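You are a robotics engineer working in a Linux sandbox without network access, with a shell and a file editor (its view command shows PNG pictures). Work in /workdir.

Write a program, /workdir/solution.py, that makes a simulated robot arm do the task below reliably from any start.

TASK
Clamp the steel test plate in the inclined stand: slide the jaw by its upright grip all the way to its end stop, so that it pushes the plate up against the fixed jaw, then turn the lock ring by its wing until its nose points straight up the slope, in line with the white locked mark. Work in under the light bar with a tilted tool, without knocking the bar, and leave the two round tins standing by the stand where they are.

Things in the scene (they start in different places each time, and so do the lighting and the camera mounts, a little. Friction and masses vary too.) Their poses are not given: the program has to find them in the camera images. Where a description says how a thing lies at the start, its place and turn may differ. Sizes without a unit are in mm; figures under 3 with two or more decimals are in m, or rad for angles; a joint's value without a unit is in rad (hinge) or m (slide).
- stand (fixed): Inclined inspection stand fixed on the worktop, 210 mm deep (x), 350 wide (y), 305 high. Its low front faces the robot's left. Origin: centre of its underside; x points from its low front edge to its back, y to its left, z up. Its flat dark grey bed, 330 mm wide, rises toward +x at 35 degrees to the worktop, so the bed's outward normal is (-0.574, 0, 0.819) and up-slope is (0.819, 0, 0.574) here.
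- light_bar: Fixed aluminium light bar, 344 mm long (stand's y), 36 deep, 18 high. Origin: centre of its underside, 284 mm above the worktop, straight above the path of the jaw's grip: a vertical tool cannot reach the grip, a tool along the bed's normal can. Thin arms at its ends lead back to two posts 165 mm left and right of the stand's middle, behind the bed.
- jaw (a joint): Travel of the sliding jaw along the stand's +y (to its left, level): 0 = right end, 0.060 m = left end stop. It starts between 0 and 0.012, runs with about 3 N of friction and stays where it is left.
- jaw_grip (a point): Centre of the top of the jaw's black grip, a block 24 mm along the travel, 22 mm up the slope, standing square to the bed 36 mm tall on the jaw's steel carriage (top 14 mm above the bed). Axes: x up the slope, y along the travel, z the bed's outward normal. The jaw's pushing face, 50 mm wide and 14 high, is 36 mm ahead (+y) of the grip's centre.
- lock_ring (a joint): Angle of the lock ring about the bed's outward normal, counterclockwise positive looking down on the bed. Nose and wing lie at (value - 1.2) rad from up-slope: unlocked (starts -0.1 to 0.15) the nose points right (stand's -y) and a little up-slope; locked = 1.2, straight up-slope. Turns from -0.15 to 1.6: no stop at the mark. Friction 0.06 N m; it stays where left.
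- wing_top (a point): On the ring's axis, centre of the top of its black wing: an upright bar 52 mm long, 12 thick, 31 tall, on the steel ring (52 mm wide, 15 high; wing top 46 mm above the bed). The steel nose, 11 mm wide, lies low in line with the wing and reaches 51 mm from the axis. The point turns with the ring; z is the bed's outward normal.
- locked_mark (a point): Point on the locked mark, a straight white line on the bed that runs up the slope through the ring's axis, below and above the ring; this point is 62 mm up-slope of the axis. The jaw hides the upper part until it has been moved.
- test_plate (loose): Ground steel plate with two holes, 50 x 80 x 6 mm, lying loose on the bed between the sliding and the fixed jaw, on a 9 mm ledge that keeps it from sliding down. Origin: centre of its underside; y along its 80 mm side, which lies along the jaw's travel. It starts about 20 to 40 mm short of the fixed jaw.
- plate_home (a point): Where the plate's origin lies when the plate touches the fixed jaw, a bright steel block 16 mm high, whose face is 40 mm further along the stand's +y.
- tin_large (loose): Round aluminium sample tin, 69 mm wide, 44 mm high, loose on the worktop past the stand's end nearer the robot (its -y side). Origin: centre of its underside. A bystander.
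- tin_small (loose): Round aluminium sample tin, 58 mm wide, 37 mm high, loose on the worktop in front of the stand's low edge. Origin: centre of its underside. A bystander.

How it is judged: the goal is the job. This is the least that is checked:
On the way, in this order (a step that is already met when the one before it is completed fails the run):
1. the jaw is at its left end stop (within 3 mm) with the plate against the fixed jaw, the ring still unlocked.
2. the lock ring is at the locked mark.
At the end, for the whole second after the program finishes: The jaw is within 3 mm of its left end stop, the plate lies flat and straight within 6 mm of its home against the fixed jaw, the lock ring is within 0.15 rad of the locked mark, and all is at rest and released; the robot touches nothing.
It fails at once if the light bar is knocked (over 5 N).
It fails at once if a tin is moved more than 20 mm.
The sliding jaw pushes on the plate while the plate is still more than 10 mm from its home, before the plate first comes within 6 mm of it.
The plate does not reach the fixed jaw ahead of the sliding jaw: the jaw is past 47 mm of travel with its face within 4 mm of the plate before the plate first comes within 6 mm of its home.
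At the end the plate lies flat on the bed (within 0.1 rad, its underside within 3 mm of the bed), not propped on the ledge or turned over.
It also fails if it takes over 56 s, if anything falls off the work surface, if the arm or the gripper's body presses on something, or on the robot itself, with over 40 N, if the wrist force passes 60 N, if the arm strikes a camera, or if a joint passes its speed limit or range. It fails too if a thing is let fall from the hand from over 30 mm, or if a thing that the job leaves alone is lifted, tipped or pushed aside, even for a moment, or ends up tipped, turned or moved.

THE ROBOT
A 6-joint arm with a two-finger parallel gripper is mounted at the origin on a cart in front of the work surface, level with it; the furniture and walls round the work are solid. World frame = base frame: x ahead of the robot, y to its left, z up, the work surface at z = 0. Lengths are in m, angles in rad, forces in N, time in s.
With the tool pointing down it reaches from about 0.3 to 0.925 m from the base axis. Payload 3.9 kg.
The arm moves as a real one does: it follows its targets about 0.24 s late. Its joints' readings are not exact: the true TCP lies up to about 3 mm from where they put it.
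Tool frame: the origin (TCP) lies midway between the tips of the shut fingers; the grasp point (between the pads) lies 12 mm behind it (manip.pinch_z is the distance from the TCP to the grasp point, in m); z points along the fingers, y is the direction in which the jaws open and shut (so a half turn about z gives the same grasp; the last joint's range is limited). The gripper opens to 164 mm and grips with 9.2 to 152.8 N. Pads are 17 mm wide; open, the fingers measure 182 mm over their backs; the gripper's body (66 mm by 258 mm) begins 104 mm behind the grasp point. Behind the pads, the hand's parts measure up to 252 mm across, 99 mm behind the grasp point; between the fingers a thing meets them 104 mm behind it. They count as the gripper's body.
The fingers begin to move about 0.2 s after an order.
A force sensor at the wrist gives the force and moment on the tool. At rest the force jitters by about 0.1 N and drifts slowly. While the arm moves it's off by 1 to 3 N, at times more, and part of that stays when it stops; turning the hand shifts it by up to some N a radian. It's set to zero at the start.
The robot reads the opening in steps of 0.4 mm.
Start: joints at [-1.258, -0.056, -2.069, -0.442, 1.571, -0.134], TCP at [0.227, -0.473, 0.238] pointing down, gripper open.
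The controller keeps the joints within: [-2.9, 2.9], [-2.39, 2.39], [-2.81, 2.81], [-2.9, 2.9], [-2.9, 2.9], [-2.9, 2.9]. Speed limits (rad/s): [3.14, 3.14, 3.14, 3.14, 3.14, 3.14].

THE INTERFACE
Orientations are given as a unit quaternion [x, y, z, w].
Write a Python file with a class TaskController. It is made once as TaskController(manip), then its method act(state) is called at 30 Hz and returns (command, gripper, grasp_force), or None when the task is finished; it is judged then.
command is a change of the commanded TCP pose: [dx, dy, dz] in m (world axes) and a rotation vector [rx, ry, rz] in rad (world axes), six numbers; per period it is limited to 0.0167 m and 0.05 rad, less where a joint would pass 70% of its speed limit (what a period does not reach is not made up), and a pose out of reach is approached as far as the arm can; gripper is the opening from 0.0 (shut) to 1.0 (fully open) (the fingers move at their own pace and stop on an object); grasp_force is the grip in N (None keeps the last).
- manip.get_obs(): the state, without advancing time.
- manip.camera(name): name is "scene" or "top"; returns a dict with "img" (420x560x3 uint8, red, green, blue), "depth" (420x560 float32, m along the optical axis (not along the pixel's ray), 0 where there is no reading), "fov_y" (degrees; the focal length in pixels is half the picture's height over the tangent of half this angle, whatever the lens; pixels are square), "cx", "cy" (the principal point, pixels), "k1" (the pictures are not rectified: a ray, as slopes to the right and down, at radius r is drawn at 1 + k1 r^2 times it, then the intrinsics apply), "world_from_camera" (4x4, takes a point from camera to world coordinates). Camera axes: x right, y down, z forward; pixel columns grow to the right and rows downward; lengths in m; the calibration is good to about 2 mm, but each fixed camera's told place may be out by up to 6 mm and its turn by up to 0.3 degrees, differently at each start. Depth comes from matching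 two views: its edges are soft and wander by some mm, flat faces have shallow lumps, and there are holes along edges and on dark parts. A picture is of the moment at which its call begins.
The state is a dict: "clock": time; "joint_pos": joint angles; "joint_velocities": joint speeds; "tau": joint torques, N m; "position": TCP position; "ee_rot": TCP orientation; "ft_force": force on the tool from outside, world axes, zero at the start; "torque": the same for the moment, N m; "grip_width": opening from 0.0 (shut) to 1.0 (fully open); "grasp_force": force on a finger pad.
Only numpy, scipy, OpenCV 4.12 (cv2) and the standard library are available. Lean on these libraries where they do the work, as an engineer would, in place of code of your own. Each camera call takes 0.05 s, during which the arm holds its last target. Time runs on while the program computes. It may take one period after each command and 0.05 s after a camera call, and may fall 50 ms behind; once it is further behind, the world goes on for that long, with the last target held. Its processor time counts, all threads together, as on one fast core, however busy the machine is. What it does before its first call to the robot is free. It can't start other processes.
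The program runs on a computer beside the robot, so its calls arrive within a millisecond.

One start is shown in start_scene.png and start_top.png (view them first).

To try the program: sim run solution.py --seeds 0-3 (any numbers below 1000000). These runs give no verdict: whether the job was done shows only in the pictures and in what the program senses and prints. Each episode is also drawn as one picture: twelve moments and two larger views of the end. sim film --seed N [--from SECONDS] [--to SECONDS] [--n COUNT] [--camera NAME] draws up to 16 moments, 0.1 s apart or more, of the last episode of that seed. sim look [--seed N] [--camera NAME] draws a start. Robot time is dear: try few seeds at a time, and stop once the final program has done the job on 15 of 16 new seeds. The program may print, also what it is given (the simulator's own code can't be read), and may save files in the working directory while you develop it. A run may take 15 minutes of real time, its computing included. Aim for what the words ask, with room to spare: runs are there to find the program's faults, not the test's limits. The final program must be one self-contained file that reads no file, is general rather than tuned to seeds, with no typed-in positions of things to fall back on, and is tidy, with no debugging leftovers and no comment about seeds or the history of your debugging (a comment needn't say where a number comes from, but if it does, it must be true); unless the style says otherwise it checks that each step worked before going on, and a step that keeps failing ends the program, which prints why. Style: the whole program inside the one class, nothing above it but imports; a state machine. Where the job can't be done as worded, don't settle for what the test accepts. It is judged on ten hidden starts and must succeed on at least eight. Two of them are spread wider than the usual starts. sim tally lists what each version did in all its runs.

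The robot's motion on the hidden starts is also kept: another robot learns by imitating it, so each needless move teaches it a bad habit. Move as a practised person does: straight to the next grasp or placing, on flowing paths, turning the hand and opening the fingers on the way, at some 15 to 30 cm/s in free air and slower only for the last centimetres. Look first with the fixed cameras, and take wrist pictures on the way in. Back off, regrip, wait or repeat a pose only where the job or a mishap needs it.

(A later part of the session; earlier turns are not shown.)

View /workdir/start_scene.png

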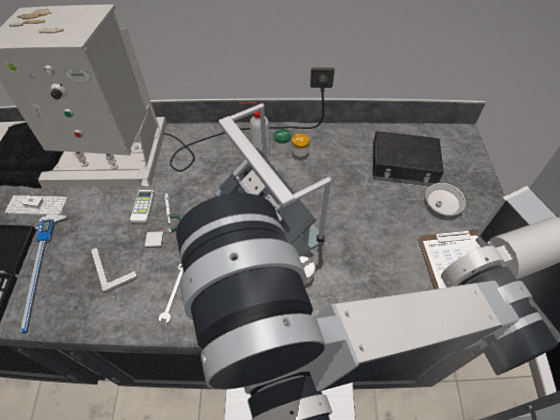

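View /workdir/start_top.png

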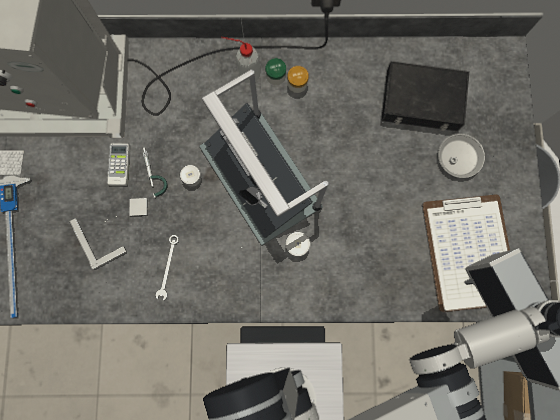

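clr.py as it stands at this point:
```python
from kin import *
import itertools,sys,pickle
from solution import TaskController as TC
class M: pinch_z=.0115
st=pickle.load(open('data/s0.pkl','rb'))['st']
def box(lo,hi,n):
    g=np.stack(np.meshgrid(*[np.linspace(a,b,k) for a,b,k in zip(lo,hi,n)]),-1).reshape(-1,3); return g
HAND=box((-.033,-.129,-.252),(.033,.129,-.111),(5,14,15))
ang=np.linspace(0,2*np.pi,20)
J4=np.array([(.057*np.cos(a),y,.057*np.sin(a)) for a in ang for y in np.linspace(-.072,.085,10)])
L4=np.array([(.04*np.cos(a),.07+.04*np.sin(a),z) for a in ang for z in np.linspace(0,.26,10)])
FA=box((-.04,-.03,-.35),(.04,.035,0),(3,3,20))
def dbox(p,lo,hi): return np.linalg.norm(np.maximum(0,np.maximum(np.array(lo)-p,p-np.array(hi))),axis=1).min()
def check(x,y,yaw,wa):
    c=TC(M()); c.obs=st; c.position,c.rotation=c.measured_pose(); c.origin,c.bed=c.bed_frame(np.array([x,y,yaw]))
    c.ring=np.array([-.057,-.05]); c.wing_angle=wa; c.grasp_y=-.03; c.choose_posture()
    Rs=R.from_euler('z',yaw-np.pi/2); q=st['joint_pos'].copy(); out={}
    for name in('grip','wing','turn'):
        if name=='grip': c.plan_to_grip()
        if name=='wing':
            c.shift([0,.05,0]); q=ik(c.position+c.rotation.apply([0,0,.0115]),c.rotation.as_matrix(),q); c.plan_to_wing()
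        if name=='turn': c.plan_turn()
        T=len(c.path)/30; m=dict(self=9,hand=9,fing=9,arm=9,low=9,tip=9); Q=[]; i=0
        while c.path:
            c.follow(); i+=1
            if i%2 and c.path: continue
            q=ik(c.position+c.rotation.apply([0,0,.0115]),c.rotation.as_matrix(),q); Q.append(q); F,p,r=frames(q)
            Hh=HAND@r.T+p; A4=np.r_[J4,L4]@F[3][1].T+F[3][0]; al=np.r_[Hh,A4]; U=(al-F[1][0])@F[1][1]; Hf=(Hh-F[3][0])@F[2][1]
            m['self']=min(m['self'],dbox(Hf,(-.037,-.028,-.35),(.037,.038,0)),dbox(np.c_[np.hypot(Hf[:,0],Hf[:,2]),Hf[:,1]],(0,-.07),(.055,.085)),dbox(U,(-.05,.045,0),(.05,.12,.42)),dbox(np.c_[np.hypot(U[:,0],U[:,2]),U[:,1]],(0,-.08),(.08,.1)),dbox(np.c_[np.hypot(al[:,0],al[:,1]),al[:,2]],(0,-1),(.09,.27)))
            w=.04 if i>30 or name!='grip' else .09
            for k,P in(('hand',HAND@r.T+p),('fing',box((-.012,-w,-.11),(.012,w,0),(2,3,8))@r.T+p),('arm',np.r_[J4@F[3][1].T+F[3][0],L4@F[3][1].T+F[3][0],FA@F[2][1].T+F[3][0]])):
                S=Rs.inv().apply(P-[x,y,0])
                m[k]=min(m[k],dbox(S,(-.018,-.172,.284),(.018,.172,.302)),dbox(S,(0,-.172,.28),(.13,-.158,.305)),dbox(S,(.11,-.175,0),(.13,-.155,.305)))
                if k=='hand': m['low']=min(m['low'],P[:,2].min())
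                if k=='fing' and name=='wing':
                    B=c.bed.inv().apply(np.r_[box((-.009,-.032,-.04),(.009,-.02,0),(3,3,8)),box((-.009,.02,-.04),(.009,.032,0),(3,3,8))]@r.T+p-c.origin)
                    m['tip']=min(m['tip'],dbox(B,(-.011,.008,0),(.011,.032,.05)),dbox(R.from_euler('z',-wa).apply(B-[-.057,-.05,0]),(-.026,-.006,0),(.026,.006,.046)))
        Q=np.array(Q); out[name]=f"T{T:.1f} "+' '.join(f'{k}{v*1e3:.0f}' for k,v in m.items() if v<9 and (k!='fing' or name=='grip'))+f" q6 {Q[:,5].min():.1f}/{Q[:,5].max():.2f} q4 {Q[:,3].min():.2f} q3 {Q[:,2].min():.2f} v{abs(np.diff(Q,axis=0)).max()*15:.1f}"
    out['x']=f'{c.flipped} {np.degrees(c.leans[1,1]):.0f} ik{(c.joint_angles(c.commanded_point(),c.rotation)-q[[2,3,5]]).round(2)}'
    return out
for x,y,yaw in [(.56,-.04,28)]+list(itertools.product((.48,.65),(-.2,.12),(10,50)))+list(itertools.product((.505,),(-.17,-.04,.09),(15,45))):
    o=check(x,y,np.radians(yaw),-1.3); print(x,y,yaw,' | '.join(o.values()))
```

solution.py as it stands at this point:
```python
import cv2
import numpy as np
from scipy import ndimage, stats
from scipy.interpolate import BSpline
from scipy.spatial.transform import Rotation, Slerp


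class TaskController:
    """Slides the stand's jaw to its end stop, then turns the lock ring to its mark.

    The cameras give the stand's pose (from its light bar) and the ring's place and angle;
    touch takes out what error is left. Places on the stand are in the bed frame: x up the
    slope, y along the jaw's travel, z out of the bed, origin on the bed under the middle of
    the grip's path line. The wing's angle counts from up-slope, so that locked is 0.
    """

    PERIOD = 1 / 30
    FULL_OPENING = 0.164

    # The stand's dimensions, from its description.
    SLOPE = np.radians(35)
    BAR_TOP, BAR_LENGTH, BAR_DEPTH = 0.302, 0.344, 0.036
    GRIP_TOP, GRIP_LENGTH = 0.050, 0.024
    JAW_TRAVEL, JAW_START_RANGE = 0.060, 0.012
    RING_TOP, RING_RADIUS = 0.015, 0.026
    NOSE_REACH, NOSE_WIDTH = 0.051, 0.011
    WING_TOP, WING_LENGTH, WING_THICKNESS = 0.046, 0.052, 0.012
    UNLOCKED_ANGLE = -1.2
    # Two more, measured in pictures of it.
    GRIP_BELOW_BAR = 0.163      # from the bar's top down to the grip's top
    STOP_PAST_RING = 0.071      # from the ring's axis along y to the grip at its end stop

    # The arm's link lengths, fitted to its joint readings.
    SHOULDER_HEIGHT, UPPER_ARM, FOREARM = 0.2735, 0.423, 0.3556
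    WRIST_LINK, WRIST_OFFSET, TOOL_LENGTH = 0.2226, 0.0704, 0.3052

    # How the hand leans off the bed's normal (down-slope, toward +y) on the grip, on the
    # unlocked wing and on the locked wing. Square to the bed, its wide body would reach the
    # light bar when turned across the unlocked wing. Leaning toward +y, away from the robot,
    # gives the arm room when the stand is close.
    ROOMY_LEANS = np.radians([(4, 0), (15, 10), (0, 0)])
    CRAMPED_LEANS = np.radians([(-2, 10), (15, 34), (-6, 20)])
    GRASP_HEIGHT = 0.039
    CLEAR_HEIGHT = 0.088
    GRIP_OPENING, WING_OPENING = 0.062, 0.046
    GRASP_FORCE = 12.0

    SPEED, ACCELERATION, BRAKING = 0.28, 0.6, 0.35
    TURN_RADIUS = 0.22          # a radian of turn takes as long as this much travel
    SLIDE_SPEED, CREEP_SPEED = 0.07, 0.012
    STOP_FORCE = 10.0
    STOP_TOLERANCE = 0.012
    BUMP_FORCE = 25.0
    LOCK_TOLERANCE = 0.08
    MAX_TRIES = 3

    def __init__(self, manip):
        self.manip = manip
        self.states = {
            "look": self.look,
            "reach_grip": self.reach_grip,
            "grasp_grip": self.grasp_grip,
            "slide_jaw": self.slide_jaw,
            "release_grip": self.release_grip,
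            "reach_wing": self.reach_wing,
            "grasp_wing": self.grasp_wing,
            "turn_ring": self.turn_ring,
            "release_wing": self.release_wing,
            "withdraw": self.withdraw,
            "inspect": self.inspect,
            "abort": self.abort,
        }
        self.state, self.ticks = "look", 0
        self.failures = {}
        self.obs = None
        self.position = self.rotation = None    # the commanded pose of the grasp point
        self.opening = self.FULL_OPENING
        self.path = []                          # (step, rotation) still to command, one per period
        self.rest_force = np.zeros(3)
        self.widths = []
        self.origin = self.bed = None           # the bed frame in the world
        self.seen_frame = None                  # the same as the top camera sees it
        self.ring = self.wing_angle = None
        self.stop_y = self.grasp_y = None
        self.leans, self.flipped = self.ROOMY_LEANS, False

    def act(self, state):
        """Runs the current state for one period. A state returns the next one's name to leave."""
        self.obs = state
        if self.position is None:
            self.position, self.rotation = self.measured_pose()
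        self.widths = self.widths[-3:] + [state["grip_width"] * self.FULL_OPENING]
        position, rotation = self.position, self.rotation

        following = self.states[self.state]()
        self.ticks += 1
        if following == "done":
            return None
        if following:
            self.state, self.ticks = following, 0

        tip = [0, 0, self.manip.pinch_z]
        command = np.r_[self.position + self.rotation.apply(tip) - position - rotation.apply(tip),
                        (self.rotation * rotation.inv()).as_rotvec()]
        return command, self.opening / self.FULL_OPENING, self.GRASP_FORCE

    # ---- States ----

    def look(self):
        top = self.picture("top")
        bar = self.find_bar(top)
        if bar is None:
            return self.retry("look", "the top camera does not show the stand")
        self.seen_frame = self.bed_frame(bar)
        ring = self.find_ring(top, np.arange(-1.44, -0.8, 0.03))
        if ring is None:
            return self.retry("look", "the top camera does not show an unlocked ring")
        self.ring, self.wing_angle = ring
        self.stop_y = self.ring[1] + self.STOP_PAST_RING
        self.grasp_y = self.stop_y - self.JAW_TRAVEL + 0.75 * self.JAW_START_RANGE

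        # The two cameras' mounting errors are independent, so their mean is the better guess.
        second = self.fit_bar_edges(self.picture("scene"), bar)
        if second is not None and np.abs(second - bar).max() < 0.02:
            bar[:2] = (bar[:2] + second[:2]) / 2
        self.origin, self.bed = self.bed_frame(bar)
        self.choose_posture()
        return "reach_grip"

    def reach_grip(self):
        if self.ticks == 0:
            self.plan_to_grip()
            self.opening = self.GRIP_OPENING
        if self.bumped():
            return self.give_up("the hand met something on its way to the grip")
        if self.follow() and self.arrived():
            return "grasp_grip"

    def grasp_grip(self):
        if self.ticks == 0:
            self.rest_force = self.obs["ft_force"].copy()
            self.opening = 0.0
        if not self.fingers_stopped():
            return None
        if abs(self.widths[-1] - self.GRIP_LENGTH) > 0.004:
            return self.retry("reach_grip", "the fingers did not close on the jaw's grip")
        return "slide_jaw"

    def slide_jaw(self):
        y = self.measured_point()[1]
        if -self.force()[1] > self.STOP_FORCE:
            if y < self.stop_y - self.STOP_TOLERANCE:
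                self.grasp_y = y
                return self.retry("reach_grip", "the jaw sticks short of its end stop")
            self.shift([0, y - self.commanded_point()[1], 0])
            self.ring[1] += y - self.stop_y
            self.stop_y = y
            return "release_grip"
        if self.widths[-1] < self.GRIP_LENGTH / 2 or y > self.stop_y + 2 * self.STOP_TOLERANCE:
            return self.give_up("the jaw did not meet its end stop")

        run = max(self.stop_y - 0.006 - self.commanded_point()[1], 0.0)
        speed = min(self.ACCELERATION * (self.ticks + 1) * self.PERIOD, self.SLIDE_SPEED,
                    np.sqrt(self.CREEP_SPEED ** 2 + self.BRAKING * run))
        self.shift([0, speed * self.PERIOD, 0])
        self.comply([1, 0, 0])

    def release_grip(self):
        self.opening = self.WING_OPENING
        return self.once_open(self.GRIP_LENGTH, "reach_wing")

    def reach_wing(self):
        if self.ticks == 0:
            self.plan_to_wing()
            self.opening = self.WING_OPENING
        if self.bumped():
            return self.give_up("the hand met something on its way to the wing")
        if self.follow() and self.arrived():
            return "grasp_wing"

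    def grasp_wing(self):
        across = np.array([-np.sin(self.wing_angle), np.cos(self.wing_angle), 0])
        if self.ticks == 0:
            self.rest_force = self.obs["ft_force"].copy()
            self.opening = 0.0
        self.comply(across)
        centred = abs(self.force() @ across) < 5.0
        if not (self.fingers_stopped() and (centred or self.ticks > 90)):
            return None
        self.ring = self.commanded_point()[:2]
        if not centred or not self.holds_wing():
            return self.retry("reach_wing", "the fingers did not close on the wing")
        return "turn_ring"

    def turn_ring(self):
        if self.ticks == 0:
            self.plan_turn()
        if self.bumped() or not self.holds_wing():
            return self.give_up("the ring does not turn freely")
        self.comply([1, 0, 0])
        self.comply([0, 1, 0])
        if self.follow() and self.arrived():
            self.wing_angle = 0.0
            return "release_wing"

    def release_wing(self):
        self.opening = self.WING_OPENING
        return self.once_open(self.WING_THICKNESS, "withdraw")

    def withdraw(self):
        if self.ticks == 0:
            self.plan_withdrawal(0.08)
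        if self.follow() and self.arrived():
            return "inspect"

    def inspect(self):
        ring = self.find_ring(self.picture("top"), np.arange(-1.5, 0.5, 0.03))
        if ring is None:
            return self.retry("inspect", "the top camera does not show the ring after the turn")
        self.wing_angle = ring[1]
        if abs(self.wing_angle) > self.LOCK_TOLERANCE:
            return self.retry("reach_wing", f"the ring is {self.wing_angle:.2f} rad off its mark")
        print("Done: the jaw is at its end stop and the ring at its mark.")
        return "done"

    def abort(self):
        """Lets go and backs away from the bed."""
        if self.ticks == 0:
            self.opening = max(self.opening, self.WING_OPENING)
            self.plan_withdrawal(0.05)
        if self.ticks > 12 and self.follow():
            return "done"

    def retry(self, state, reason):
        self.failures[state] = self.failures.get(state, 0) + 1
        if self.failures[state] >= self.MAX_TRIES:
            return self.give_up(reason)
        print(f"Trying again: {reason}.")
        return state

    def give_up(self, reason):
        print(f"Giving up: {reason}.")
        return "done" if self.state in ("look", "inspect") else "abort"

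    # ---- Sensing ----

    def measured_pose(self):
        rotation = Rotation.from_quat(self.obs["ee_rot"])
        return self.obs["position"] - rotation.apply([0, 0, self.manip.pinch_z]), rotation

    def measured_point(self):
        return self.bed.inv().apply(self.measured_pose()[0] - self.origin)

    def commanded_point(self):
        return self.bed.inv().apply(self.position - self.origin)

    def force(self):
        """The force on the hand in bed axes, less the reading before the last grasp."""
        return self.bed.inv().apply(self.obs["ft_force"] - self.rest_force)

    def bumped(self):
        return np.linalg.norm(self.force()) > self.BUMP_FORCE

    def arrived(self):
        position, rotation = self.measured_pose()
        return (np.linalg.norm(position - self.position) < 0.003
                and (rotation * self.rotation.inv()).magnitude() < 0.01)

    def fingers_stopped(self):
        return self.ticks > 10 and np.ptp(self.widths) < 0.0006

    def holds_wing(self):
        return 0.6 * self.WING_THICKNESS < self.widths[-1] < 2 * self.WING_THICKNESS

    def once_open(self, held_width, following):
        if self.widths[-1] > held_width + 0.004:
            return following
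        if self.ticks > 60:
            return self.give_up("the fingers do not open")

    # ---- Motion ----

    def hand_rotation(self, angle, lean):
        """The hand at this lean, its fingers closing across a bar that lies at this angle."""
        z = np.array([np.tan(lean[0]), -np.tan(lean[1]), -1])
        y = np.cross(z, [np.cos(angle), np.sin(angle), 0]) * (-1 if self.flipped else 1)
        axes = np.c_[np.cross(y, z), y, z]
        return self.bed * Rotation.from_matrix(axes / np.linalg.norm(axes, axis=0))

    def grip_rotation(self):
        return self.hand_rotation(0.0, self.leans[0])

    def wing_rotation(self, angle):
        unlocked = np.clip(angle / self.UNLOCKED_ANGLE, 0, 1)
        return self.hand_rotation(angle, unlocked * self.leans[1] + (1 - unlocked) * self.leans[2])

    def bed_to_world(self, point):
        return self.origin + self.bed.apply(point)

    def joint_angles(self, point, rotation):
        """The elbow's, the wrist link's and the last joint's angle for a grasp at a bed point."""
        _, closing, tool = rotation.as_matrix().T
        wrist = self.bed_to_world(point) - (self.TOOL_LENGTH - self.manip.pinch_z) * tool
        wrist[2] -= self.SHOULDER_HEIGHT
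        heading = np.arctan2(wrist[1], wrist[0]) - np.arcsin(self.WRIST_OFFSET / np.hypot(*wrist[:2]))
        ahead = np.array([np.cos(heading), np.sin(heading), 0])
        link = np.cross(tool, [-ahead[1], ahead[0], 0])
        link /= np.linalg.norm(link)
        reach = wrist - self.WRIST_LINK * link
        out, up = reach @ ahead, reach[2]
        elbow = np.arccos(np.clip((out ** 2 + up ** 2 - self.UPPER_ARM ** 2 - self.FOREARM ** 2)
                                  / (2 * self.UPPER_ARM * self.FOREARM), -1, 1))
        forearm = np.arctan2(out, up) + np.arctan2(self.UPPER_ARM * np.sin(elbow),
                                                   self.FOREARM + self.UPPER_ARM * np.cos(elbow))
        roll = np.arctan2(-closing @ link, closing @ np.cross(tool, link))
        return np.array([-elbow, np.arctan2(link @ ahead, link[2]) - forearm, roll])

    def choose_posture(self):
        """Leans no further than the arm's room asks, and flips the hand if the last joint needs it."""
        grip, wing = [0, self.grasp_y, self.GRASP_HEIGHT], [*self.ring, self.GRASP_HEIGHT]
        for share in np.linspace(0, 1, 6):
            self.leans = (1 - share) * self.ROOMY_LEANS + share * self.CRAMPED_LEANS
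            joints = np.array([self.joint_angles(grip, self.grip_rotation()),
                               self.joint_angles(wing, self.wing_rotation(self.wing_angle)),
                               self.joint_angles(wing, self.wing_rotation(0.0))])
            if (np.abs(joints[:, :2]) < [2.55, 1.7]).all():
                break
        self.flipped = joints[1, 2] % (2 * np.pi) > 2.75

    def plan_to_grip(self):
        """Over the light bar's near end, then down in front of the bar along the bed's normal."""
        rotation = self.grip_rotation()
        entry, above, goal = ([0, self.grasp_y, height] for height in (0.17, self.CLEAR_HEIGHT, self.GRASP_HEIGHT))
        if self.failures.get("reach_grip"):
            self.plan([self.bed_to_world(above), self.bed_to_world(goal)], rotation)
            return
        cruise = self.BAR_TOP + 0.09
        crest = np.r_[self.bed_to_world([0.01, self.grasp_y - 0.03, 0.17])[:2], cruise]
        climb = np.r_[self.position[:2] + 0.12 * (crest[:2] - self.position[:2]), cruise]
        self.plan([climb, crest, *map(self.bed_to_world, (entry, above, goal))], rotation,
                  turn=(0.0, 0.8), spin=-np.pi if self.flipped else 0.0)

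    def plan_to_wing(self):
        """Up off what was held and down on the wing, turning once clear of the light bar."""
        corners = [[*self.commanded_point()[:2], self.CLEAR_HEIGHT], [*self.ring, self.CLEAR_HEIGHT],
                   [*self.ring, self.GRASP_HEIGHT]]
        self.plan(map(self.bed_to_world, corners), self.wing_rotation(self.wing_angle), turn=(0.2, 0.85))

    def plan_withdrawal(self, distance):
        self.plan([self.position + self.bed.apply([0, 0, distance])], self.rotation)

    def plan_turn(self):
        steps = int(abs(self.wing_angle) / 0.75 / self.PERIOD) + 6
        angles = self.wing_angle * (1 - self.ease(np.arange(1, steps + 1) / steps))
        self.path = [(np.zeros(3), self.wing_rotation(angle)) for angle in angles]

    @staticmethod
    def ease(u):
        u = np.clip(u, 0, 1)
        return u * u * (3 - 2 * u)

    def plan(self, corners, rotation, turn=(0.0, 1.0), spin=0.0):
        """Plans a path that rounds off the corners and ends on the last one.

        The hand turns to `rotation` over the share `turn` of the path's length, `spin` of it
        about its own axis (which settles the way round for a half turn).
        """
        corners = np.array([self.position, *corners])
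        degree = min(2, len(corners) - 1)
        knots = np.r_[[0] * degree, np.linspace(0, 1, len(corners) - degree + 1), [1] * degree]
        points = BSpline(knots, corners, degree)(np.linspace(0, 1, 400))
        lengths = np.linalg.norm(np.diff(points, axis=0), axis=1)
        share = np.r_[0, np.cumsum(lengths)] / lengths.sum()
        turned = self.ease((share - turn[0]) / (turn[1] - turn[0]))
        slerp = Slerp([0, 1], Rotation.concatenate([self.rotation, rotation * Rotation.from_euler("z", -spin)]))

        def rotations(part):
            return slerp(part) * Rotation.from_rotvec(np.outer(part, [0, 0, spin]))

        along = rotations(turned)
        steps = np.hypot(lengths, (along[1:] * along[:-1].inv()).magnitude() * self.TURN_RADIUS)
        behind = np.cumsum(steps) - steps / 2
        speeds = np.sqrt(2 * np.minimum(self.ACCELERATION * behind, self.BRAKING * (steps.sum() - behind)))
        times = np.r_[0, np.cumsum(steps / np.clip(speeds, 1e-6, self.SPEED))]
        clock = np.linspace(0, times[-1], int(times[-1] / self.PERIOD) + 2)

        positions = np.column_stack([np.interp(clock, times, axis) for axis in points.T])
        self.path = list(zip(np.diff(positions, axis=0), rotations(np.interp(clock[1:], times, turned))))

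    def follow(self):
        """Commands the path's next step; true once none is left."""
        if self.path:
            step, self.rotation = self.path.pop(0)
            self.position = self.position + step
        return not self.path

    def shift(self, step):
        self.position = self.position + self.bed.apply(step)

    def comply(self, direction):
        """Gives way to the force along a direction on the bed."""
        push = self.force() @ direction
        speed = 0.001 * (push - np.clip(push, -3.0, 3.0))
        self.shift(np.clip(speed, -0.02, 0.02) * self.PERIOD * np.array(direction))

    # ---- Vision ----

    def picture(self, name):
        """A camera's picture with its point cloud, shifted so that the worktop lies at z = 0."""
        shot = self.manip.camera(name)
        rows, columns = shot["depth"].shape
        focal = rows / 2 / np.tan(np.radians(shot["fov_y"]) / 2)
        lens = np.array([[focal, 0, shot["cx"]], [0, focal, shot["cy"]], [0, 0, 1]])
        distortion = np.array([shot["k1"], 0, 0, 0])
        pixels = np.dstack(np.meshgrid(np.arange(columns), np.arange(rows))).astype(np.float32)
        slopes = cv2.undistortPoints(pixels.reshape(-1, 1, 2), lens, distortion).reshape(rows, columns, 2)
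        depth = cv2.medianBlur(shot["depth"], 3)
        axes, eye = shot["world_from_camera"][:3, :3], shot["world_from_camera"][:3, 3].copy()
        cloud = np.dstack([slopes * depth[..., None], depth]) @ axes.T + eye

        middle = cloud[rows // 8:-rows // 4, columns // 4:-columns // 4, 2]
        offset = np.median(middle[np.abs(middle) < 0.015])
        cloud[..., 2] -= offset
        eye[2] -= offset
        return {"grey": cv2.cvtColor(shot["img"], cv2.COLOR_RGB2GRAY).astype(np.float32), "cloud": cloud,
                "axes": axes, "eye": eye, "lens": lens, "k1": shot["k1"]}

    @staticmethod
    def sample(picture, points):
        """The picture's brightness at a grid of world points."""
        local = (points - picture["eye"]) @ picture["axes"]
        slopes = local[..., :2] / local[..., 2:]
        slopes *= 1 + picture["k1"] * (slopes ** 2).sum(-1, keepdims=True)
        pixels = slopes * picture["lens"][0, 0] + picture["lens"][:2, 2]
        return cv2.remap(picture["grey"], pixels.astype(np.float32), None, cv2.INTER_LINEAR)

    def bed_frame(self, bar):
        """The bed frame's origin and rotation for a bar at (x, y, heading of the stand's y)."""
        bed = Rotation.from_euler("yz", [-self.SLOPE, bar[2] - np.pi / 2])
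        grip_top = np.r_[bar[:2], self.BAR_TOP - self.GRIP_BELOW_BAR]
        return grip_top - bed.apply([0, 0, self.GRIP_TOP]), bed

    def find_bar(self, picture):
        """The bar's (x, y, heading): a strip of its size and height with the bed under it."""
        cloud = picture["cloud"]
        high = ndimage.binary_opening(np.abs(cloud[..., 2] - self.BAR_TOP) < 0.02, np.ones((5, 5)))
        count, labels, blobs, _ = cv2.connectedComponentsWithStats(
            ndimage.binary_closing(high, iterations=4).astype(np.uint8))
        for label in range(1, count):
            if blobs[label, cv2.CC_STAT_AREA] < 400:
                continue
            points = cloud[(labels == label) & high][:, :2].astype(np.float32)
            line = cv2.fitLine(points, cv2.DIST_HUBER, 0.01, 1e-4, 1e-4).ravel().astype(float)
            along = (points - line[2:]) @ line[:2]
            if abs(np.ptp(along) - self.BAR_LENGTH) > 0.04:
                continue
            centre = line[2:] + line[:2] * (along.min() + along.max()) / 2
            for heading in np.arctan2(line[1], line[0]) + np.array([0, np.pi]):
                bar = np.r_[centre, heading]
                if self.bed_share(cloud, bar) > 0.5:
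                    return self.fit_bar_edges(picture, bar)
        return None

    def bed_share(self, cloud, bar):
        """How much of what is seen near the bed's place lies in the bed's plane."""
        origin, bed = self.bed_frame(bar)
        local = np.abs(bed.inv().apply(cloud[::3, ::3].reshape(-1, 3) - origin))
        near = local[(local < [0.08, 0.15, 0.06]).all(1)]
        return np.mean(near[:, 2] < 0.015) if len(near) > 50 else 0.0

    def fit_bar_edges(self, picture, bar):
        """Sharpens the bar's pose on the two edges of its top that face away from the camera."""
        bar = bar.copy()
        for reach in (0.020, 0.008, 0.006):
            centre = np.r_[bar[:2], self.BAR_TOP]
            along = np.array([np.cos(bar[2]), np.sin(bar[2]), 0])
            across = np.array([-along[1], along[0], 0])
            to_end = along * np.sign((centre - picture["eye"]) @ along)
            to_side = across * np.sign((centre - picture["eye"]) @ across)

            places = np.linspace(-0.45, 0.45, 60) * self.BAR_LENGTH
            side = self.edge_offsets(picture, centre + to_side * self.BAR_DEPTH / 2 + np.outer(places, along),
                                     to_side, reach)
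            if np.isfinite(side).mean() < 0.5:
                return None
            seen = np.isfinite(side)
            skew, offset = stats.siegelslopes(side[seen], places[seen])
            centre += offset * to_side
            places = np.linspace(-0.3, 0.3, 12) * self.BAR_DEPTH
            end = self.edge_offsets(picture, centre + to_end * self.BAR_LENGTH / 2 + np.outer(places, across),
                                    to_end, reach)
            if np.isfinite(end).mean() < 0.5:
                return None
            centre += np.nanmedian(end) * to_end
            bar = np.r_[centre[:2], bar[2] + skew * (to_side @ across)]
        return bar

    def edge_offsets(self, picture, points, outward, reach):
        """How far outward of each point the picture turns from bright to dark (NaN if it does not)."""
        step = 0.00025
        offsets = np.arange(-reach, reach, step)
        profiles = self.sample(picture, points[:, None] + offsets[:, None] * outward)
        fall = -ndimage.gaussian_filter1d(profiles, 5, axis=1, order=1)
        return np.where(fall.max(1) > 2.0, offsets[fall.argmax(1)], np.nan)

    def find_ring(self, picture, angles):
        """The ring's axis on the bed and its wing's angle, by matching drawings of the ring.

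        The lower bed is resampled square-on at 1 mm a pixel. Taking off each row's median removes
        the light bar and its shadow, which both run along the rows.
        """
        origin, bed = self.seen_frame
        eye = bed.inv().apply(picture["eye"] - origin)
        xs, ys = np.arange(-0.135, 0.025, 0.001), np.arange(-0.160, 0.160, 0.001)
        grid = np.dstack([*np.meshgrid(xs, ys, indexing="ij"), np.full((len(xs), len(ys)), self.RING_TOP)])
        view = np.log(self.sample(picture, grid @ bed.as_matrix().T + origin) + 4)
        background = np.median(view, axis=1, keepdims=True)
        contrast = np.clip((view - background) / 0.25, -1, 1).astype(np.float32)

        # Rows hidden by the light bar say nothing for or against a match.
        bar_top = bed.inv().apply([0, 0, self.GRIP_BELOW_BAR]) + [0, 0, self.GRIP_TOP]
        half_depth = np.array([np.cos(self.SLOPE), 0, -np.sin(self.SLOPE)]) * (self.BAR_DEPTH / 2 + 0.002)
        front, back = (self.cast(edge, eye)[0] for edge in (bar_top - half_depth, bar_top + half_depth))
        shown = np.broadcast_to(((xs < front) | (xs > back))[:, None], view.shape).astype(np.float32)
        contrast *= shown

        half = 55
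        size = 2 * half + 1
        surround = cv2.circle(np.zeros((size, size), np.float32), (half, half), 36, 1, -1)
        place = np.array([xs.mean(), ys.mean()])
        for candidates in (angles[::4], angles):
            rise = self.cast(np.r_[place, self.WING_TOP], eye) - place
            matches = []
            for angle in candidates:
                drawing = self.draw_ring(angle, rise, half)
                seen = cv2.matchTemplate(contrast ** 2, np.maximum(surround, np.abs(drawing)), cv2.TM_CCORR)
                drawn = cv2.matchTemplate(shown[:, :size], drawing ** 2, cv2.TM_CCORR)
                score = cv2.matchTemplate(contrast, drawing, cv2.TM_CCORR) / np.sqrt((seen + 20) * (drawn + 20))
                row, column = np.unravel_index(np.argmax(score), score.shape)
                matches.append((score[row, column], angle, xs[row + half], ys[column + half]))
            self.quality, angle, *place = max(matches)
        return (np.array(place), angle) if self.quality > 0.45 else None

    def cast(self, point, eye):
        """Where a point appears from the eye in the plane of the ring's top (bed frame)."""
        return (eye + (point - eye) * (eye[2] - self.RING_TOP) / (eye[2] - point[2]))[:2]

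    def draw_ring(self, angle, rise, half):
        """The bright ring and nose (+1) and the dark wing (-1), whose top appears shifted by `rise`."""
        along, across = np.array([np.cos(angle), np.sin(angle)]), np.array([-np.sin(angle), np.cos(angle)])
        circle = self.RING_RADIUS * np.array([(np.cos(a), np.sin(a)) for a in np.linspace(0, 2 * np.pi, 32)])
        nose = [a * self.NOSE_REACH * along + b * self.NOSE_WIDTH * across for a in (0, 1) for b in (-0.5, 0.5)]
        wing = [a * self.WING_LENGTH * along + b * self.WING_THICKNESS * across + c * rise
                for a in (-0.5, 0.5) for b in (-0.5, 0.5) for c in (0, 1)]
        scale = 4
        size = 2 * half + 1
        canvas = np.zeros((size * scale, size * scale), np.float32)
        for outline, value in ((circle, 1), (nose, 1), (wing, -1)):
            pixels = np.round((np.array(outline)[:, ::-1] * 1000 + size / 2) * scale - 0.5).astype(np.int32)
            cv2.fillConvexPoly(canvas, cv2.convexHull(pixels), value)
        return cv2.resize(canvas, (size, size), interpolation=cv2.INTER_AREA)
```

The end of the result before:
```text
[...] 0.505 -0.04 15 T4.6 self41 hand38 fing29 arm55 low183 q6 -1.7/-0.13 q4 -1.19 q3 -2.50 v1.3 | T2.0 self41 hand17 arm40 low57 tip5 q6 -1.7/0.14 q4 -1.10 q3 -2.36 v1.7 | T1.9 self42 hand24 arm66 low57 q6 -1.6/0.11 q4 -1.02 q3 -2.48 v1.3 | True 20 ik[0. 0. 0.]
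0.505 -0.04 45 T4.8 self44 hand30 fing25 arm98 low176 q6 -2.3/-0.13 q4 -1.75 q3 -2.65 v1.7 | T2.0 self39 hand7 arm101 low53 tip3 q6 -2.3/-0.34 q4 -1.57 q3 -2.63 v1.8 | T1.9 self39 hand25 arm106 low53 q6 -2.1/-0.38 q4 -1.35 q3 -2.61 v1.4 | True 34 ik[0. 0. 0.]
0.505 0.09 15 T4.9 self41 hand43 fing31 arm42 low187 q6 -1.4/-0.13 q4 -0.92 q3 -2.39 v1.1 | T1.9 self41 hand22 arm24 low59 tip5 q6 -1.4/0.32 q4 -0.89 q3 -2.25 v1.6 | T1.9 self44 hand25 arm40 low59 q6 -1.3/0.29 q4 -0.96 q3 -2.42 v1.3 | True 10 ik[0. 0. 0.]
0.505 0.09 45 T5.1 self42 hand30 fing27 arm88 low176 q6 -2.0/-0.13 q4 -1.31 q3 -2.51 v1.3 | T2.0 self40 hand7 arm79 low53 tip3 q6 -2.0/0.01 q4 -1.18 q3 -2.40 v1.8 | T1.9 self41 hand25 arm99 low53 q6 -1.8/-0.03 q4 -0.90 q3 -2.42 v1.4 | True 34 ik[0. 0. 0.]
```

```bash
cd /workdir; python - <<'E'
s=open('solution.py').read()
def rep(a,b):
    global s
    assert s.count(a)==1,a
    s=s.replace(a,b)
rep("    UNLOCKED_ANGLE = -1.2\n","")
rep("    GRASP_HEIGHT = 0.039\n","    # The hand turns no further than this toward the bar; the closing fingers bring the wing round.\n    WIDEST_TURN = -1.0\n    GRASP_HEIGHT = 0.039\n")
rep("angle / self.UNLOCKED_ANGLE","angle / self.WIDEST_TURN")
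rep("self.ring, self.wing_angle = ring\n","self.ring, self.wing_angle = ring[0], max(ring[1], self.WIDEST_TURN)\n")
rep("""        self.wing_angle = ring[1]
        if abs(self.wing_angle) > self.LOCK_TOLERANCE:
            return self.retry("reach_wing", f"the ring is {self.wing_angle:.2f} rad off its mark")""","""        if abs(ring[1]) > self.LOCK_TOLERANCE:
            self.wing_angle = max(ring[1], self.WIDEST_TURN)
            return self.retry("reach_wing", f"the ring is {ring[1]:.2f} rad off its mark")""")
rep("[2.55, 1.7]","[2.6, 2.2]")
rep("> 2.75","> 2.8")
rep("[(4, 0), (15, 10), (0, 0)]","[(4, 0), (13, 6), (0, 0)]")
rep("(15, 34)","(14, 32)")
rep("0.062, 0.046","0.062, 0.052")
rep("[0.01, self.grasp_y - 0.03, 0.17]","[0, self.grasp_y - 0.03, 0.18]")
rep("BAR_TOP + 0.09","BAR_TOP + 0.10")
rep('''        corners = [[*self.commanded_point()[:2], self.CLEAR_HEIGHT], [*self.ring, self.CLEAR_HEIGHT],
                   [*self.ring, self.GRASP_HEIGHT]]
        self.plan(map(self.bed_to_world, corners), self.wing_rotation(self.wing_angle), turn=(0.2, 0.85))''',
'''        rotation = self.wing_rotation(self.wing_angle)
        lift = self.bed_to_world([*self.commanded_point()[:2], self.CLEAR_HEIGHT])
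        goal = self.bed_to_world([*self.ring, self.GRASP_HEIGHT])
        above = goal - rotation.apply([0, 0, 0.06])
        self.plan([lift, above, goal], rotation, turn=(0.15, 0.85))''')
open('solution.py','w').write(s)
s=open('clr.py').read()
rep("c.wing_angle=wa","c.wing_angle=-1.0")
s=s.replace("-.032,-.04),(.009,-.02,0)","-.035,-.04),(.009,-.026,0)").replace("(-.009,.02,-.04),(.009,.032,0)","(-.009,.026,-.04),(.009,.035,0)")
open('clr.py','w').write(s)
E
python clr.py
```

```text
0.56 -0.04 28 T3.7 self41 hand40 fing34 arm102 low185 q6 -0.1/1.26 q4 -1.65 q3 -2.50 v1.4 | T1.7 self40 hand27 arm83 low74 tip12 q6 1.1/2.48 q4 -1.50 q3 -2.49 v1.6 | T1.5 self40 hand28 arm126 low74 q6 1.2/2.41 q4 -1.58 q3 -2.56 v1.2 | False 11 ik[0. 0. 0.]
0.48 -0.2 10 T3.2 self41 hand36 fing33 arm91 low180 q6 -0.1/1.32 q4 -1.47 q3 -2.55 v1.4 | T1.7 self40 hand27 arm76 low77 tip11 q6 1.2/2.67 q4 -1.34 q3 -2.43 v1.7 | T1.5 self40 hand31 arm104 low77 q6 1.3/2.62 q4 -1.20 q3 -2.53 v1.3 | False 22 ik[0. 0. 0.]
0.48 -0.2 50 T3.0 self17 hand30 fing32 arm98 low176 q6 -0.1/0.31 q4 -2.27 q3 -2.78 v2.1 | T1.7 self0 hand30 arm100 low80 tip9 q6 0.4/1.59 q4 -2.69 q3 -2.79 v1.4 | T1.5 self2 hand35 arm106 low81 q6 0.4/1.51 q4 -2.69 q3 -2.75 v1.0 | False 32 ik[0. 0. 0.]
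0.48 0.12 10 T5.0 self49 hand43 fing35 arm51 low187 q6 -1.2/-0.13 q4 -0.68 q3 -2.31 v1.0 | T1.7 self48 hand27 arm46 low72 tip12 q6 -1.2/0.12 q4 -0.67 q3 -2.20 v1.6 | T1.5 self53 hand28 arm36 low73 q6 -1.1/0.09 q4 -0.74 q3 -2.34 v1.2 | True 6 ik[0. 0. 0.]
0.48 0.12 50 T4.0 self42 hand30 fing32 arm91 low176 q6 -0.1/1.31 q4 -1.35 q3 -2.57 v1.4 | T1.7 self40 hand30 arm81 low80 tip9 q6 1.2/2.75 q4 -1.22 q3 -2.43 v1.8 | T1.5 self41 hand35 arm101 low81 q6 1.3/2.70 q4 -0.93 q3 -2.48 v1.3 | False 32 ik[0. 0. 0.]
0.65 -0.2 10 T3.5 self41 hand43 fing35 arm97 low187 q6 -0.1/1.29 q4 -1.44 q3 -2.16 v1.0 | T1.7 self40 hand27 arm76 low72 tip12 q6 1.2/2.42 q4 -1.34 q3 -2.19 v1.4 | T1.5 self40 hand28 arm127 low73 q6 1.2/2.37 q4 -1.45 q3 -2.25 v1.1 | False 6 ik[0. 0. 0.]
0.65 -0.2 50 T3.4 self87 hand33 fing32 arm102 low178 q6 -0.1/0.40 q4 -1.84 q3 -2.36 v1.3 | T1.7 self40 hand29 arm104 low78 tip10 q6 0.4/1.55 q4 -2.14 q3 -2.35 v1.3 | T1.5 self40 hand33 arm114 low79 q6 0.5/1.50 q4 -2.13 q3 -2.31 v1.0 | False 27 ik[0. 0. 0.]
0.65 0.12 10 T5.2 self43 hand43 fing35 arm42 low187 q6 -1.3/-0.12 q4 -0.68 q3 -2.10 v0.9 | T1.7 self42 hand27 arm29 low72 tip12 q6 -1.4/-0.04 q4 -0.62 q3 -1.77 v1.5 | T1.5 self46 hand28 arm38 low73 q6 -1.3/-0.07 q4 -0.73 q3 -1.97 v1.2 | True 6 ik[0. 0. 0.]
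0.65 0.12 50 T4.2 self44 hand43 fing35 arm120 low187 q6 -0.1/0.98 q4 -1.78 q3 -2.33 v1.1 | T1.7 self40 hand27 arm118 low72 tip12 q6 0.9/2.06 q4 -1.90 q3 -2.37 v1.4 | T1.5 self40 hand28 arm142 low73 q6 0.9/2.01 q4 -1.90 q3 -2.39 v1.1 | False 6 ik[0. 0. 0.]
0.505 -0.17 15 T3.3 self41 hand38 fing34 arm100 low183 q6 -0.1/1.26 q4 -1.62 q3 -2.56 v1.5 | T1.7 self40 hand27 arm83 low75 tip11 q6 1.1/2.56 q4 -1.47 q3 -2.50 v1.7 | T1.5 self40 hand30 arm117 low76 q6 1.2/2.49 q4 -1.44 q3 -2.58 v1.2 | False 16 ik[0. 0. 0.]
0.505 -0.17 45 T3.2 self48 hand30 fing32 arm98 low176 q6 -0.1/0.55 q4 -2.05 q3 -2.69 v1.7 | T1.7 self38 hand30 arm100 low80 tip9 q6 0.6/1.91 q4 -2.09 q3 -2.69 v1.6 | T1.5 self37 hand35 arm106 low81 q6 0.6/1.82 q4 -2.09 q3 -2.67 v1.1 | False 32 ik[0. 0. 0.]
0.505 -0.04 15 T4.7 self41 hand40 fing34 arm58 low185 q6 -1.7/-0.13 q4 -1.30 q3 -2.53 v1.4 | T1.7 self40 hand27 arm40 low74 tip12 q6 -1.7/-0.28 q4 -1.20 q3 -2.41 v1.6 | T1.5 self41 hand28 arm74 low74 q6 -1.6/-0.33 q4 -1.21 q3 -2.56 v1.3 | True 11 ik[0. 0. 0.]
0.505 -0.04 45 T3.5 self45 hand30 fing32 arm98 low176 q6 -0.1/0.94 q4 -1.75 q3 -2.65 v1.7 | T1.7 self39 hand30 arm101 low80 tip9 q6 0.9/2.41 q4 -1.57 q3 -2.58 v1.8 | T1.5 self39 hand35 arm106 low81 q6 1.0/2.34 q4 -1.35 q3 -2.61 v1.3 | False 32 ik[0. 0. 0.]
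0.505 0.09 15 T5.0 self41 hand43 fing35 arm42 low187 q6 -1.4/-0.13 q4 -0.92 q3 -2.39 v1.1 | T1.7 self41 hand27 arm24 low72 tip12 q6 -1.4/-0.04 q4 -0.89 q3 -2.25 v1.6 | T1.5 self44 hand28 arm40 low73 q6 -1.3/-0.08 q4 -0.96 q3 -2.42 v1.2 | True 6 ik[0. 0. 0.]
0.505 0.09 45 T3.9 self41 hand36 fing33 arm98 low180 q6 -0.1/1.27 q4 -1.56 q3 -2.59 v1.5 | T1.7 self40 hand27 arm83 low77 tip11 q6 1.1/2.63 q4 -1.41 q3 -2.47 v1.7 | T1.5 self40 hand31 arm111 low77 q6 1.2/2.57 q4 -1.28 q3 -2.58 v1.3 | False 22 ik[0. 0. 0.]
```

```bash
cd /workdir; mkdir -p logs; cat > tail.txt <<'E'

Base=TaskController
import pickle,hashlib
class TaskController(Base):
    def __init__(s,m):
        super().__init__(m); s.log=[]; s.shots=[]
        class P:
            pinch_z=m.pinch_z
            def camera(_,n):
                c=m.camera(n); s.shots.append(c); return c
        s.manip=P(); s.m=m; s.peak=0
    def act(s,st):
        old=s.state; r=super().act(st)
        if s.bed is not None:
            s.log.append((old,st['clock'],s.measured_point()*1e3,s.commanded_point()*1e3,s.force(),s.widths[-1]*1e3,st['grasp_force'],st['joint_pos'],s.bed.inv().apply(st['torque'])))
            s.peak=max(s.peak,np.linalg.norm(s.force()))
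            if s.state!=old or r is None:
                l=s.log[-1]; print(f"{old:13}{l[1]:5.1f} p{l[2].round(1)} F{l[4].round(1)} pk{s.peak:.0f} w{l[5]:.1f}", *( (s.origin.round(3),'yaw',round(s.bed.as_euler('yzx')[1]*57.3+90),'ring',s.ring,round(s.wing_angle,2),s.flipped,np.degrees(s.leans[1]).round()) if old=='look' else ())); s.peak=0
        if r is None:
            n=hashlib.md5(s.shots[0]['world_from_camera'].tobytes()).hexdigest()[:6]; print('ID',n)
            if old=='inspect': print('final ring',s.find_ring(s.picture('top'),np.arange(-.5,.5,.02)))
            s.m.camera; pickle.dump(dict(log=s.log,shots=s.shots,scene=s.m.camera('scene'),frame=s.seen_frame,st=st),open(f'/workdir/logs/{n}.pkl','wb'))
        return r
E
cat > go.sh <<'E'
cat solution.py tail.txt > dbg.py; sim run dbg.py --seeds $1 > out.txt; cat out.txt
awk '/^seed/{s=$2;sub(":","",s)} /ID/{print "mv logs/"$2".pkl logs/s"s".pkl"}' out.txt | sh
E
cat > show.py <<'E'
import pickle,sys,numpy as np
np.set_printoptions(precision=1,suppress=True,floatmode='fixed',linewidth=200)
L=pickle.load(open(f'logs/s{sys.argv[1]}.pkl','rb'))['log']
for l in [l for l in L if any(k in l[0] for k in sys.argv[3:])][::int(sys.argv[2])]: print(f'{l[0]:12}{l[1]:6.2f}',l[2],l[3],'F',l[4],f'w{l[5]:.1f} g{l[6]:.1f}')
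E
sh go.sh 0-1; python show.py 0 2 grasp slide release turn
```

```text
seed 0: ran (15.77 s, 0.26 s of it while the program computed)
  peaks (forces smoothed over 0.04 s; joint_speed as a share of its limit): {'wrist_N': 28.45, 'joint_speed': 0.48}
  printed:
    look           0.0 p[ 376.9 -509.7  -78.6] F[0. 0. 0.] pk0 w163.9 [0.62  0.007 0.098] yaw 16 ring [-0.059 -0.05 ] -1.0 True [13.  6.]
    reach_grip     5.4 p[  0.2 -29.1  41.8] F[ 1.4 -1.4 -0.9] pk4 w62.1
    grasp_grip     6.1 p[  0.2 -29.9  39.1] F[-0.5  0.9  1. ] pk3 w23.9
    slide_jaw      7.9 p[ 0.  23.7 38.9] F[ -1.5 -16.1  20.6] pk26 w23.9
    release_grip   8.2 p[ 0.1 23.9 38.5] F[-0.1  0.2  0. ] pk30 w29.0
    reach_wing    10.2 p[-59.3 -46.6  41.5] F[-1.5  0.   0.4] pk3 w52.1
    grasp_wing    10.9 p[-59.  -47.3  39. ] F[-0.  -0.1  0.5] pk2 w14.3
    turn_ring     12.7 p[-57.6 -46.4  38.8] F[ 4.6  6.1 -2.5] pk11 w11.9
    release_wing  13.0 p[-58.9 -46.8  38.6] F[ 1.   0.7 -0.5] pk8 w17.1
    withdraw      14.1 p[-58.4 -46.6 116.1] F[1.1 0.4 0.8] pk2 w52.1
    Done: the jaw is at its end stop and the ring at its mark.
    inspect       14.1 p[-58.4 -46.7 116.8] F[0.9 0.9 0.4] pk1 w52.1
    ID 6dfd78
    final ring (array([-0.056, -0.051]), np.float64(-0.07999999999999963))
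seed 1: ran (12.08 s)
  peaks (forces smoothed over 0.04 s; joint_speed as a share of its limit): {'wrist_N': 26.24, 'joint_speed': 0.44}
  printed:
    look           0.0 p[ 117.5 -562.   103. ] F[0. 0. 0.] pk0 w163.9 [ 0.616 -0.066  0.098] yaw 43 ring [-0.059 -0.05 ] -1.0 False [13. 11.]
    reach_grip     4.0 p[  0.5 -29.5  41.9] F[-1.   0.5  0.3] pk4 w62.1
    grasp_grip     4.7 p[  0.3 -30.   39.1] F[-0.2 -1.5  1.2] pk2 w24.3
    slide_jaw      6.2 p[ 0.3 19.1 38.9] F[ -4.7 -12.5  18.9] pk23 w24.3
    release_grip   6.5 p[ 0.  20.  38.8] F[-0.3 -0.3 -0. ] pk24 w29.4
    reach_wing     8.5 p[-59.2 -51.4  41.4] F[-0.1 -1.1 -0.1] pk3 w52.1
    grasp_wing     9.3 p[-56.3 -49.9  39.6] F[-0.3  3.7  9.6] pk30 w12.3
    Giving up: the ring does not turn freely.
    turn_ring      9.6 p[-56.  -49.5  39.3] F[-11.9  -8.5  20.4] pk25 w12.3
    abort         10.7 p[-56.  -49.5  75.2] F[-0.2 -0.3  0.4] pk24 w52.1
    ID 565e48
seed 0 drawn, picture: /workdir/pics/film_19_0.png
seed 1 drawn, picture: /workdir/pics/film_19_1.png
2 run
grasp_grip    5.46 [  0.2 -29.3  41.2] [  0.0 -30.0  39.0] F [0.0 0.0 0.0] w62.1 g0.0
grasp_grip    5.53 [  0.2 -29.4  40.5] [  0.0 -30.0  39.0] F [0.1 0.3 0.1] w62.1 g0.0
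grasp_grip    5.59 [  0.2 -29.6  40.0] [  0.0 -30.0  39.0] F [-0.4  0.0  0.3] w62.1 g0.0
grasp_grip    5.66 [  0.2 -29.7  39.6] [  0.0 -30.0  39.0] F [-0.3  0.5  0.2] w62.1 g0.0
grasp_grip    5.72 [  0.2 -29.8  39.4] [  0.0 -30.0  39.0] F [0.0 0.5 0.2] w56.9 g0.0
grasp_grip    5.79 [  0.2 -29.8  39.3] [  0.0 -30.0  39.0] F [0.0 0.5 0.2] w48.1 g0.0
grasp_grip    5.86 [  0.2 -29.9  39.2] [  0.0 -30.0  39.0] F [-0.4  0.5  0.3] w38.6 g0.0
grasp_grip    5.92 [  0.2 -29.9  39.1] [  0.0 -30.0  39.0] F [-0.3  0.6  0.3] w28.6 g0.0
grasp_grip    5.99 [  0.2 -29.9  39.2] [  0.0 -30.0  39.0] F [-0.7  1.0  0.9] w23.9 g12.0
grasp_grip    6.06 [  0.2 -29.9  39.1] [  0.0 -30.0  39.0] F [-0.5  0.9  1.0] w23.9 g12.0
slide_jaw     6.12 [  0.2 -29.9  39.1] [  0.0 -28.0  39.0] F [-0.5  0.8  1.0] w23.9 g12.0
slide_jaw     6.19 [  0.2 -29.9  39.1] [  0.0 -23.7  39.0] F [-0.5 -0.1  3.2] w23.9 g12.0
slide_jaw     6.26 [  0.2 -29.7  39.1] [  0.0 -19.0  39.0] F [-1.6 -3.2 10.0] w23.9 g12.0
slide_jaw     6.33 [  0.2 -28.2  39.0] [ -0.0 -14.3  39.0] F [-3.2 -3.5 11.6] w23.9 g12.0
slide_jaw     6.39 [  0.2 -25.5  39.1] [-0.0 -9.7 39.0] F [-3.5 -3.0 11.0] w23.9 g12.0
slide_jaw     6.46 [  0.2 -22.0  39.0] [-0.1 -5.0 39.0] F [-4.0 -3.0 10.9] w23.9 g12.0
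slide_jaw     6.53 [  0.2 -18.0  39.0] [-0.2 -0.3 39.0] F [-3.5 -3.4 10.5] w23.9 g12.0
slide_jaw     6.59 [  0.2 -13.8  39.0] [-0.2  4.3 39.0] F [-3.7 -3.1 10.5] w23.9 g12.0
slide_jaw     6.66 [ 0.2 -9.3 39.0] [-0.2  8.2 39.0] F [-3.3 -1.6 10.8] w23.9 g12.0
slide_jaw     6.72 [ 0.1 -4.8 39.0] [-0.2 11.4 39.0] F [-2.7 -2.1 10.8] w23.9 g12.0
slide_jaw     6.79 [ 0.1 -0.4 39.0] [-0.2 13.7 39.0] F [-2.8 -2.7 10.2] w23.9 g12.0
slide_jaw     6.86 [ 0.1  3.6 39.0] [-0.2 15.1 39.0] F [-1.9 -3.8 12.2] w23.9 g12.0
slide_jaw     6.92 [ 0.1  7.1 39.0] [-0.2 15.9 39.0] F [-2.5 -4.2 12.3] w23.9 g12.0
slide_jaw     6.99 [ 0.1  9.9 39.0] [-0.2 16.7 39.0] F [-2.4 -3.5 11.4] w23.9 g12.0
slide_jaw     7.06 [ 0.1 12.0 39.0] [-0.2 17.5 39.0] F [-2.3 -4.0 11.6] w23.9 g12.0
slide_jaw     7.12 [ 0.1 13.6 39.0] [-0.2 18.3 39.0] F [-2.4 -4.0 12.0] w23.9 g12.0
slide_jaw     7.19 [ 0.1 14.9 39.0] [-0.2 19.1 39.0] F [-2.5 -3.6 11.7] w23.9 g12.0
slide_jaw     7.26 [ 0.1 16.0 39.0] [-0.2 19.9 39.0] F [-2.8 -3.7 11.1] w23.9 g12.0
slide_jaw     7.33 [ 0.1 16.9 39.0] [-0.2 20.7 39.0] F [-2.4 -3.6 11.0] w23.9 g12.0
slide_jaw     7.39 [ 0.1 17.8 38.9] [-0.2 21.5 39.0] F [-2.2 -3.9 11.6] w23.9 g12.0
slide_jaw     7.46 [ 0.0 18.7 39.0] [-0.2 22.3 39.0] F [-2.6 -3.8 11.1] w23.9 g12.0
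slide_jaw     7.53 [ 0.1 19.5 39.0] [-0.2 23.1 39.0] F [-2.6 -3.5 11.2] w23.9 g12.0
slide_jaw     7.59 [ 0.0 20.3 39.0] [-0.2 23.9 39.0] F [-2.7 -3.6 11.0] w23.9 g12.0
slide_jaw     7.66 [ 0.1 21.1 39.0] [-0.2 24.7 39.0] F [-2.6 -3.7 11.1] w23.9 g12.0
slide_jaw     7.72 [ 0.0 21.9 38.9] [-0.2 25.5 39.0] F [-3.0 -3.9 11.0] w23.9 g12.0
slide_jaw     7.79 [ 0.1 22.7 38.9] [-0.2 26.3 39.0] F [-2.9 -3.5 11.2] w23.9 g12.0
slide_jaw     7.86 [ 0.1 23.5 39.0] [-0.2 27.1 39.0] F [-2.2 -3.5 11.3] w23.9 g12.0
release_grip  7.92 [ 0.0 23.7 38.7] [-0.2 23.7 39.0] F [ -1.6 -18.6  21.0] w23.9 g12.0
release_grip  7.99 [ 0.0 23.8 38.4] [-0.2 23.7 39.0] F [ -0.9 -19.5  21.1] w23.9 g12.0
release_grip  8.06 [ 0.0 23.7 38.4] [-0.2 23.7 39.0] F [ -1.2 -19.1  20.8] w23.9 g12.0
release_grip  8.12 [ 0.0 23.7 38.4] [-0.2 23.7 39.0] F [ -1.0 -16.6  20.3] w23.9 g12.0
release_grip  8.19 [ 0.1 23.9 38.5] [-0.2 23.7 39.0] F [-0.1  0.2  0.0] w29.0 g0.0
grasp_wing   10.26 [-59.1 -46.8  40.6] [-59.0 -47.3  39.0] F [ 0.0  0.0 -0.3] w52.1 g0.0
grasp_wing   10.32 [-58.9 -47.0  40.0] [-59.0 -47.3  39.0] F [0.4 0.5 0.1] w52.1 g0.0
grasp_wing   10.39 [-58.9 -47.0  39.7] [-59.0 -47.3  39.0] F [ 0.0  0.4 -0.1] w52.1 g0.0
grasp_wing   10.46 [-58.9 -47.1  39.4] [-59.0 -47.3  39.0] F [0.1 0.6 0.1] w50.1 g0.0
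grasp_wing   10.53 [-58.8 -47.1  39.3] [-59.0 -47.3  39.0] F [0.1 0.4 0.2] w43.0 g0.0
grasp_wing   10.59 [-58.8 -47.2  39.2] [-59.0 -47.3  39.0] F [0.2 0.6 0.3] w33.4 g0.0
grasp_wing   10.66 [-58.8 -47.2  39.2] [-59.0 -47.3  39.0] F [0.4 0.7 0.1] w23.9 g0.0
grasp_wing   10.72 [-59.0 -47.4  39.0] [-59.0 -47.3  39.0] F [-1.3 -0.4  1.1] w15.1 g10.9
grasp_wing   10.79 [-58.9 -47.3  39.0] [-59.0 -47.3  39.0] F [-0.2  0.2  0.7] w14.7 g10.7
grasp_wing   10.86 [-59.0 -47.3  39.0] [-59.0 -47.3  39.0] F [-0.0 -0.1  0.5] w14.3 g10.8
turn_ring    10.93 [-58.9 -47.3  39.0] [-59.0 -47.3  39.0] F [-0.2 -0.2  0.4] w14.3 g10.8
turn_ring    10.99 [-58.9 -47.4  39.0] [-59.0 -47.3  39.0] F [-0.4 -0.3  0.5] w14.3 g10.8
turn_ring    11.06 [-58.9 -47.3  39.0] [-59.0 -47.3  39.0] F [-1.1 -0.2  1.2] w14.3 g10.8
turn_ring    11.12 [-58.8 -47.4  38.9] [-59.0 -47.3  39.0] F [-1.2 -2.3  3.8] w14.3 g11.0
turn_ring    11.19 [-58.9 -47.3  38.8] [-59.0 -47.4  39.0] F [-0.8 -5.0  8.2] w14.3 g11.2
turn_ring    11.26 [-58.8 -47.3  38.8] [-59.0 -47.6  39.0] F [ 1.1 -6.2  8.7] w13.9 g11.3
turn_ring    11.32 [-58.6 -47.3  38.8] [-59.0 -47.8  39.0] F [ 1.2 -6.3  7.7] w13.9 g11.3
turn_ring    11.39 [-58.5 -47.4  38.7] [-59.0 -47.9  39.0] F [ 1.5 -4.4  7.0] w13.5 g11.3
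turn_ring    11.46 [-58.4 -47.4  38.7] [-59.0 -47.9  39.0] F [ 2.1 -2.7  4.5] w13.5 g11.3
turn_ring    11.53 [-58.4 -47.4  38.8] [-59.0 -47.9  39.0] F [0.7 0.6 2.7] w13.1 g11.5
turn_ring    11.59 [-58.3 -47.2  38.9] [-59.0 -47.9  39.0] F [0.4 2.5 3.2] w12.7 g11.6
turn_ring    11.66 [-58.3 -47.2  38.9] [-59.0 -47.9  39.0] F [1.9 3.7 2.1] w12.3 g11.7
turn_ring    11.72 [-58.2 -47.1  39.0] [-59.0 -47.8  39.0] F [2.6 4.3 1.6] w12.3 g11.8
turn_ring    11.79 [-58.0 -47.1  39.0] [-59.0 -47.7  39.0] F [1.9 4.4 0.9] w11.9 g11.9
turn_ring    11.86 [-57.9 -47.0  39.0] [-59.0 -47.7  39.0] F [2.6 4.3 0.7] w11.9 g12.0
turn_ring    11.93 [-57.8 -47.0  39.0] [-59.0 -47.5  39.0] F [3.4 6.1 0.1] w11.9 g12.0
turn_ring    11.99 [-57.7 -46.9  39.0] [-59.0 -47.3  39.0] F [ 2.5  5.8 -0.1] w11.9 g12.0
turn_ring    12.06 [-57.6 -46.8  38.9] [-59.0 -47.1  39.0] F [1.9 5.6 0.2] w11.9 g12.0
turn_ring    12.12 [-57.5 -46.7  38.9] [-59.0 -46.9  39.0] F [3.5 5.1 0.3] w11.9 g12.0
turn_ring    12.19 [-57.5 -46.7  38.9] [-59.0 -46.9  39.0] F [3.6 3.8 1.0] w11.9 g12.0
turn_ring    12.26 [-57.5 -46.5  38.9] [-58.9 -46.9  39.0] F [2.4 3.0 2.4] w11.9 g12.0
turn_ring    12.32 [-57.5 -46.5  38.8] [-58.9 -46.9  39.0] F [2.9 2.6 2.5] w11.9 g12.0
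turn_ring    12.39 [-57.5 -46.5  38.8] [-58.9 -46.9  39.0] F [2.7 1.9 1.7] w11.9 g12.0
turn_ring    12.46 [-57.6 -46.4  38.8] [-58.9 -46.9  39.0] F [3.1 2.2 2.2] w11.9 g12.0
turn_ring    12.53 [-57.5 -46.4  38.8] [-58.9 -46.9  39.0] F [2.7 2.8 1.7] w11.9 g12.0
turn_ring    12.59 [-57.6 -46.4  38.8] [-58.9 -46.8  39.0] F [3.6 3.7 0.7] w11.9 g12.0
turn_ring    12.66 [-57.6 -46.4  38.9] [-58.8 -46.7  39.0] F [ 4.9  5.7 -1.7] w11.9 g12.0
turn_ring    12.72 [-57.6 -46.4  38.8] [-58.7 -46.5  39.0] F [ 4.6  6.1 -2.5] w11.9 g12.0
release_wing 12.79 [-57.5 -46.4  38.8] [-58.7 -46.5  39.0] F [ 4.2  5.5 -1.6] w11.9 g12.0
release_wing 12.86 [-57.6 -46.4  38.8] [-58.7 -46.5  39.0] F [ 4.4  4.0 -0.5] w11.9 g12.0
release_wing 12.93 [-57.6 -46.4  38.8] [-58.7 -46.5  39.0] F [ 5.2  3.5 -0.6] w11.9 g12.0
release_wing 12.99 [-58.3 -46.5  38.8] [-58.7 -46.5  39.0] F [ 1.5  0.8 -0.1] w13.5 g0.0
```

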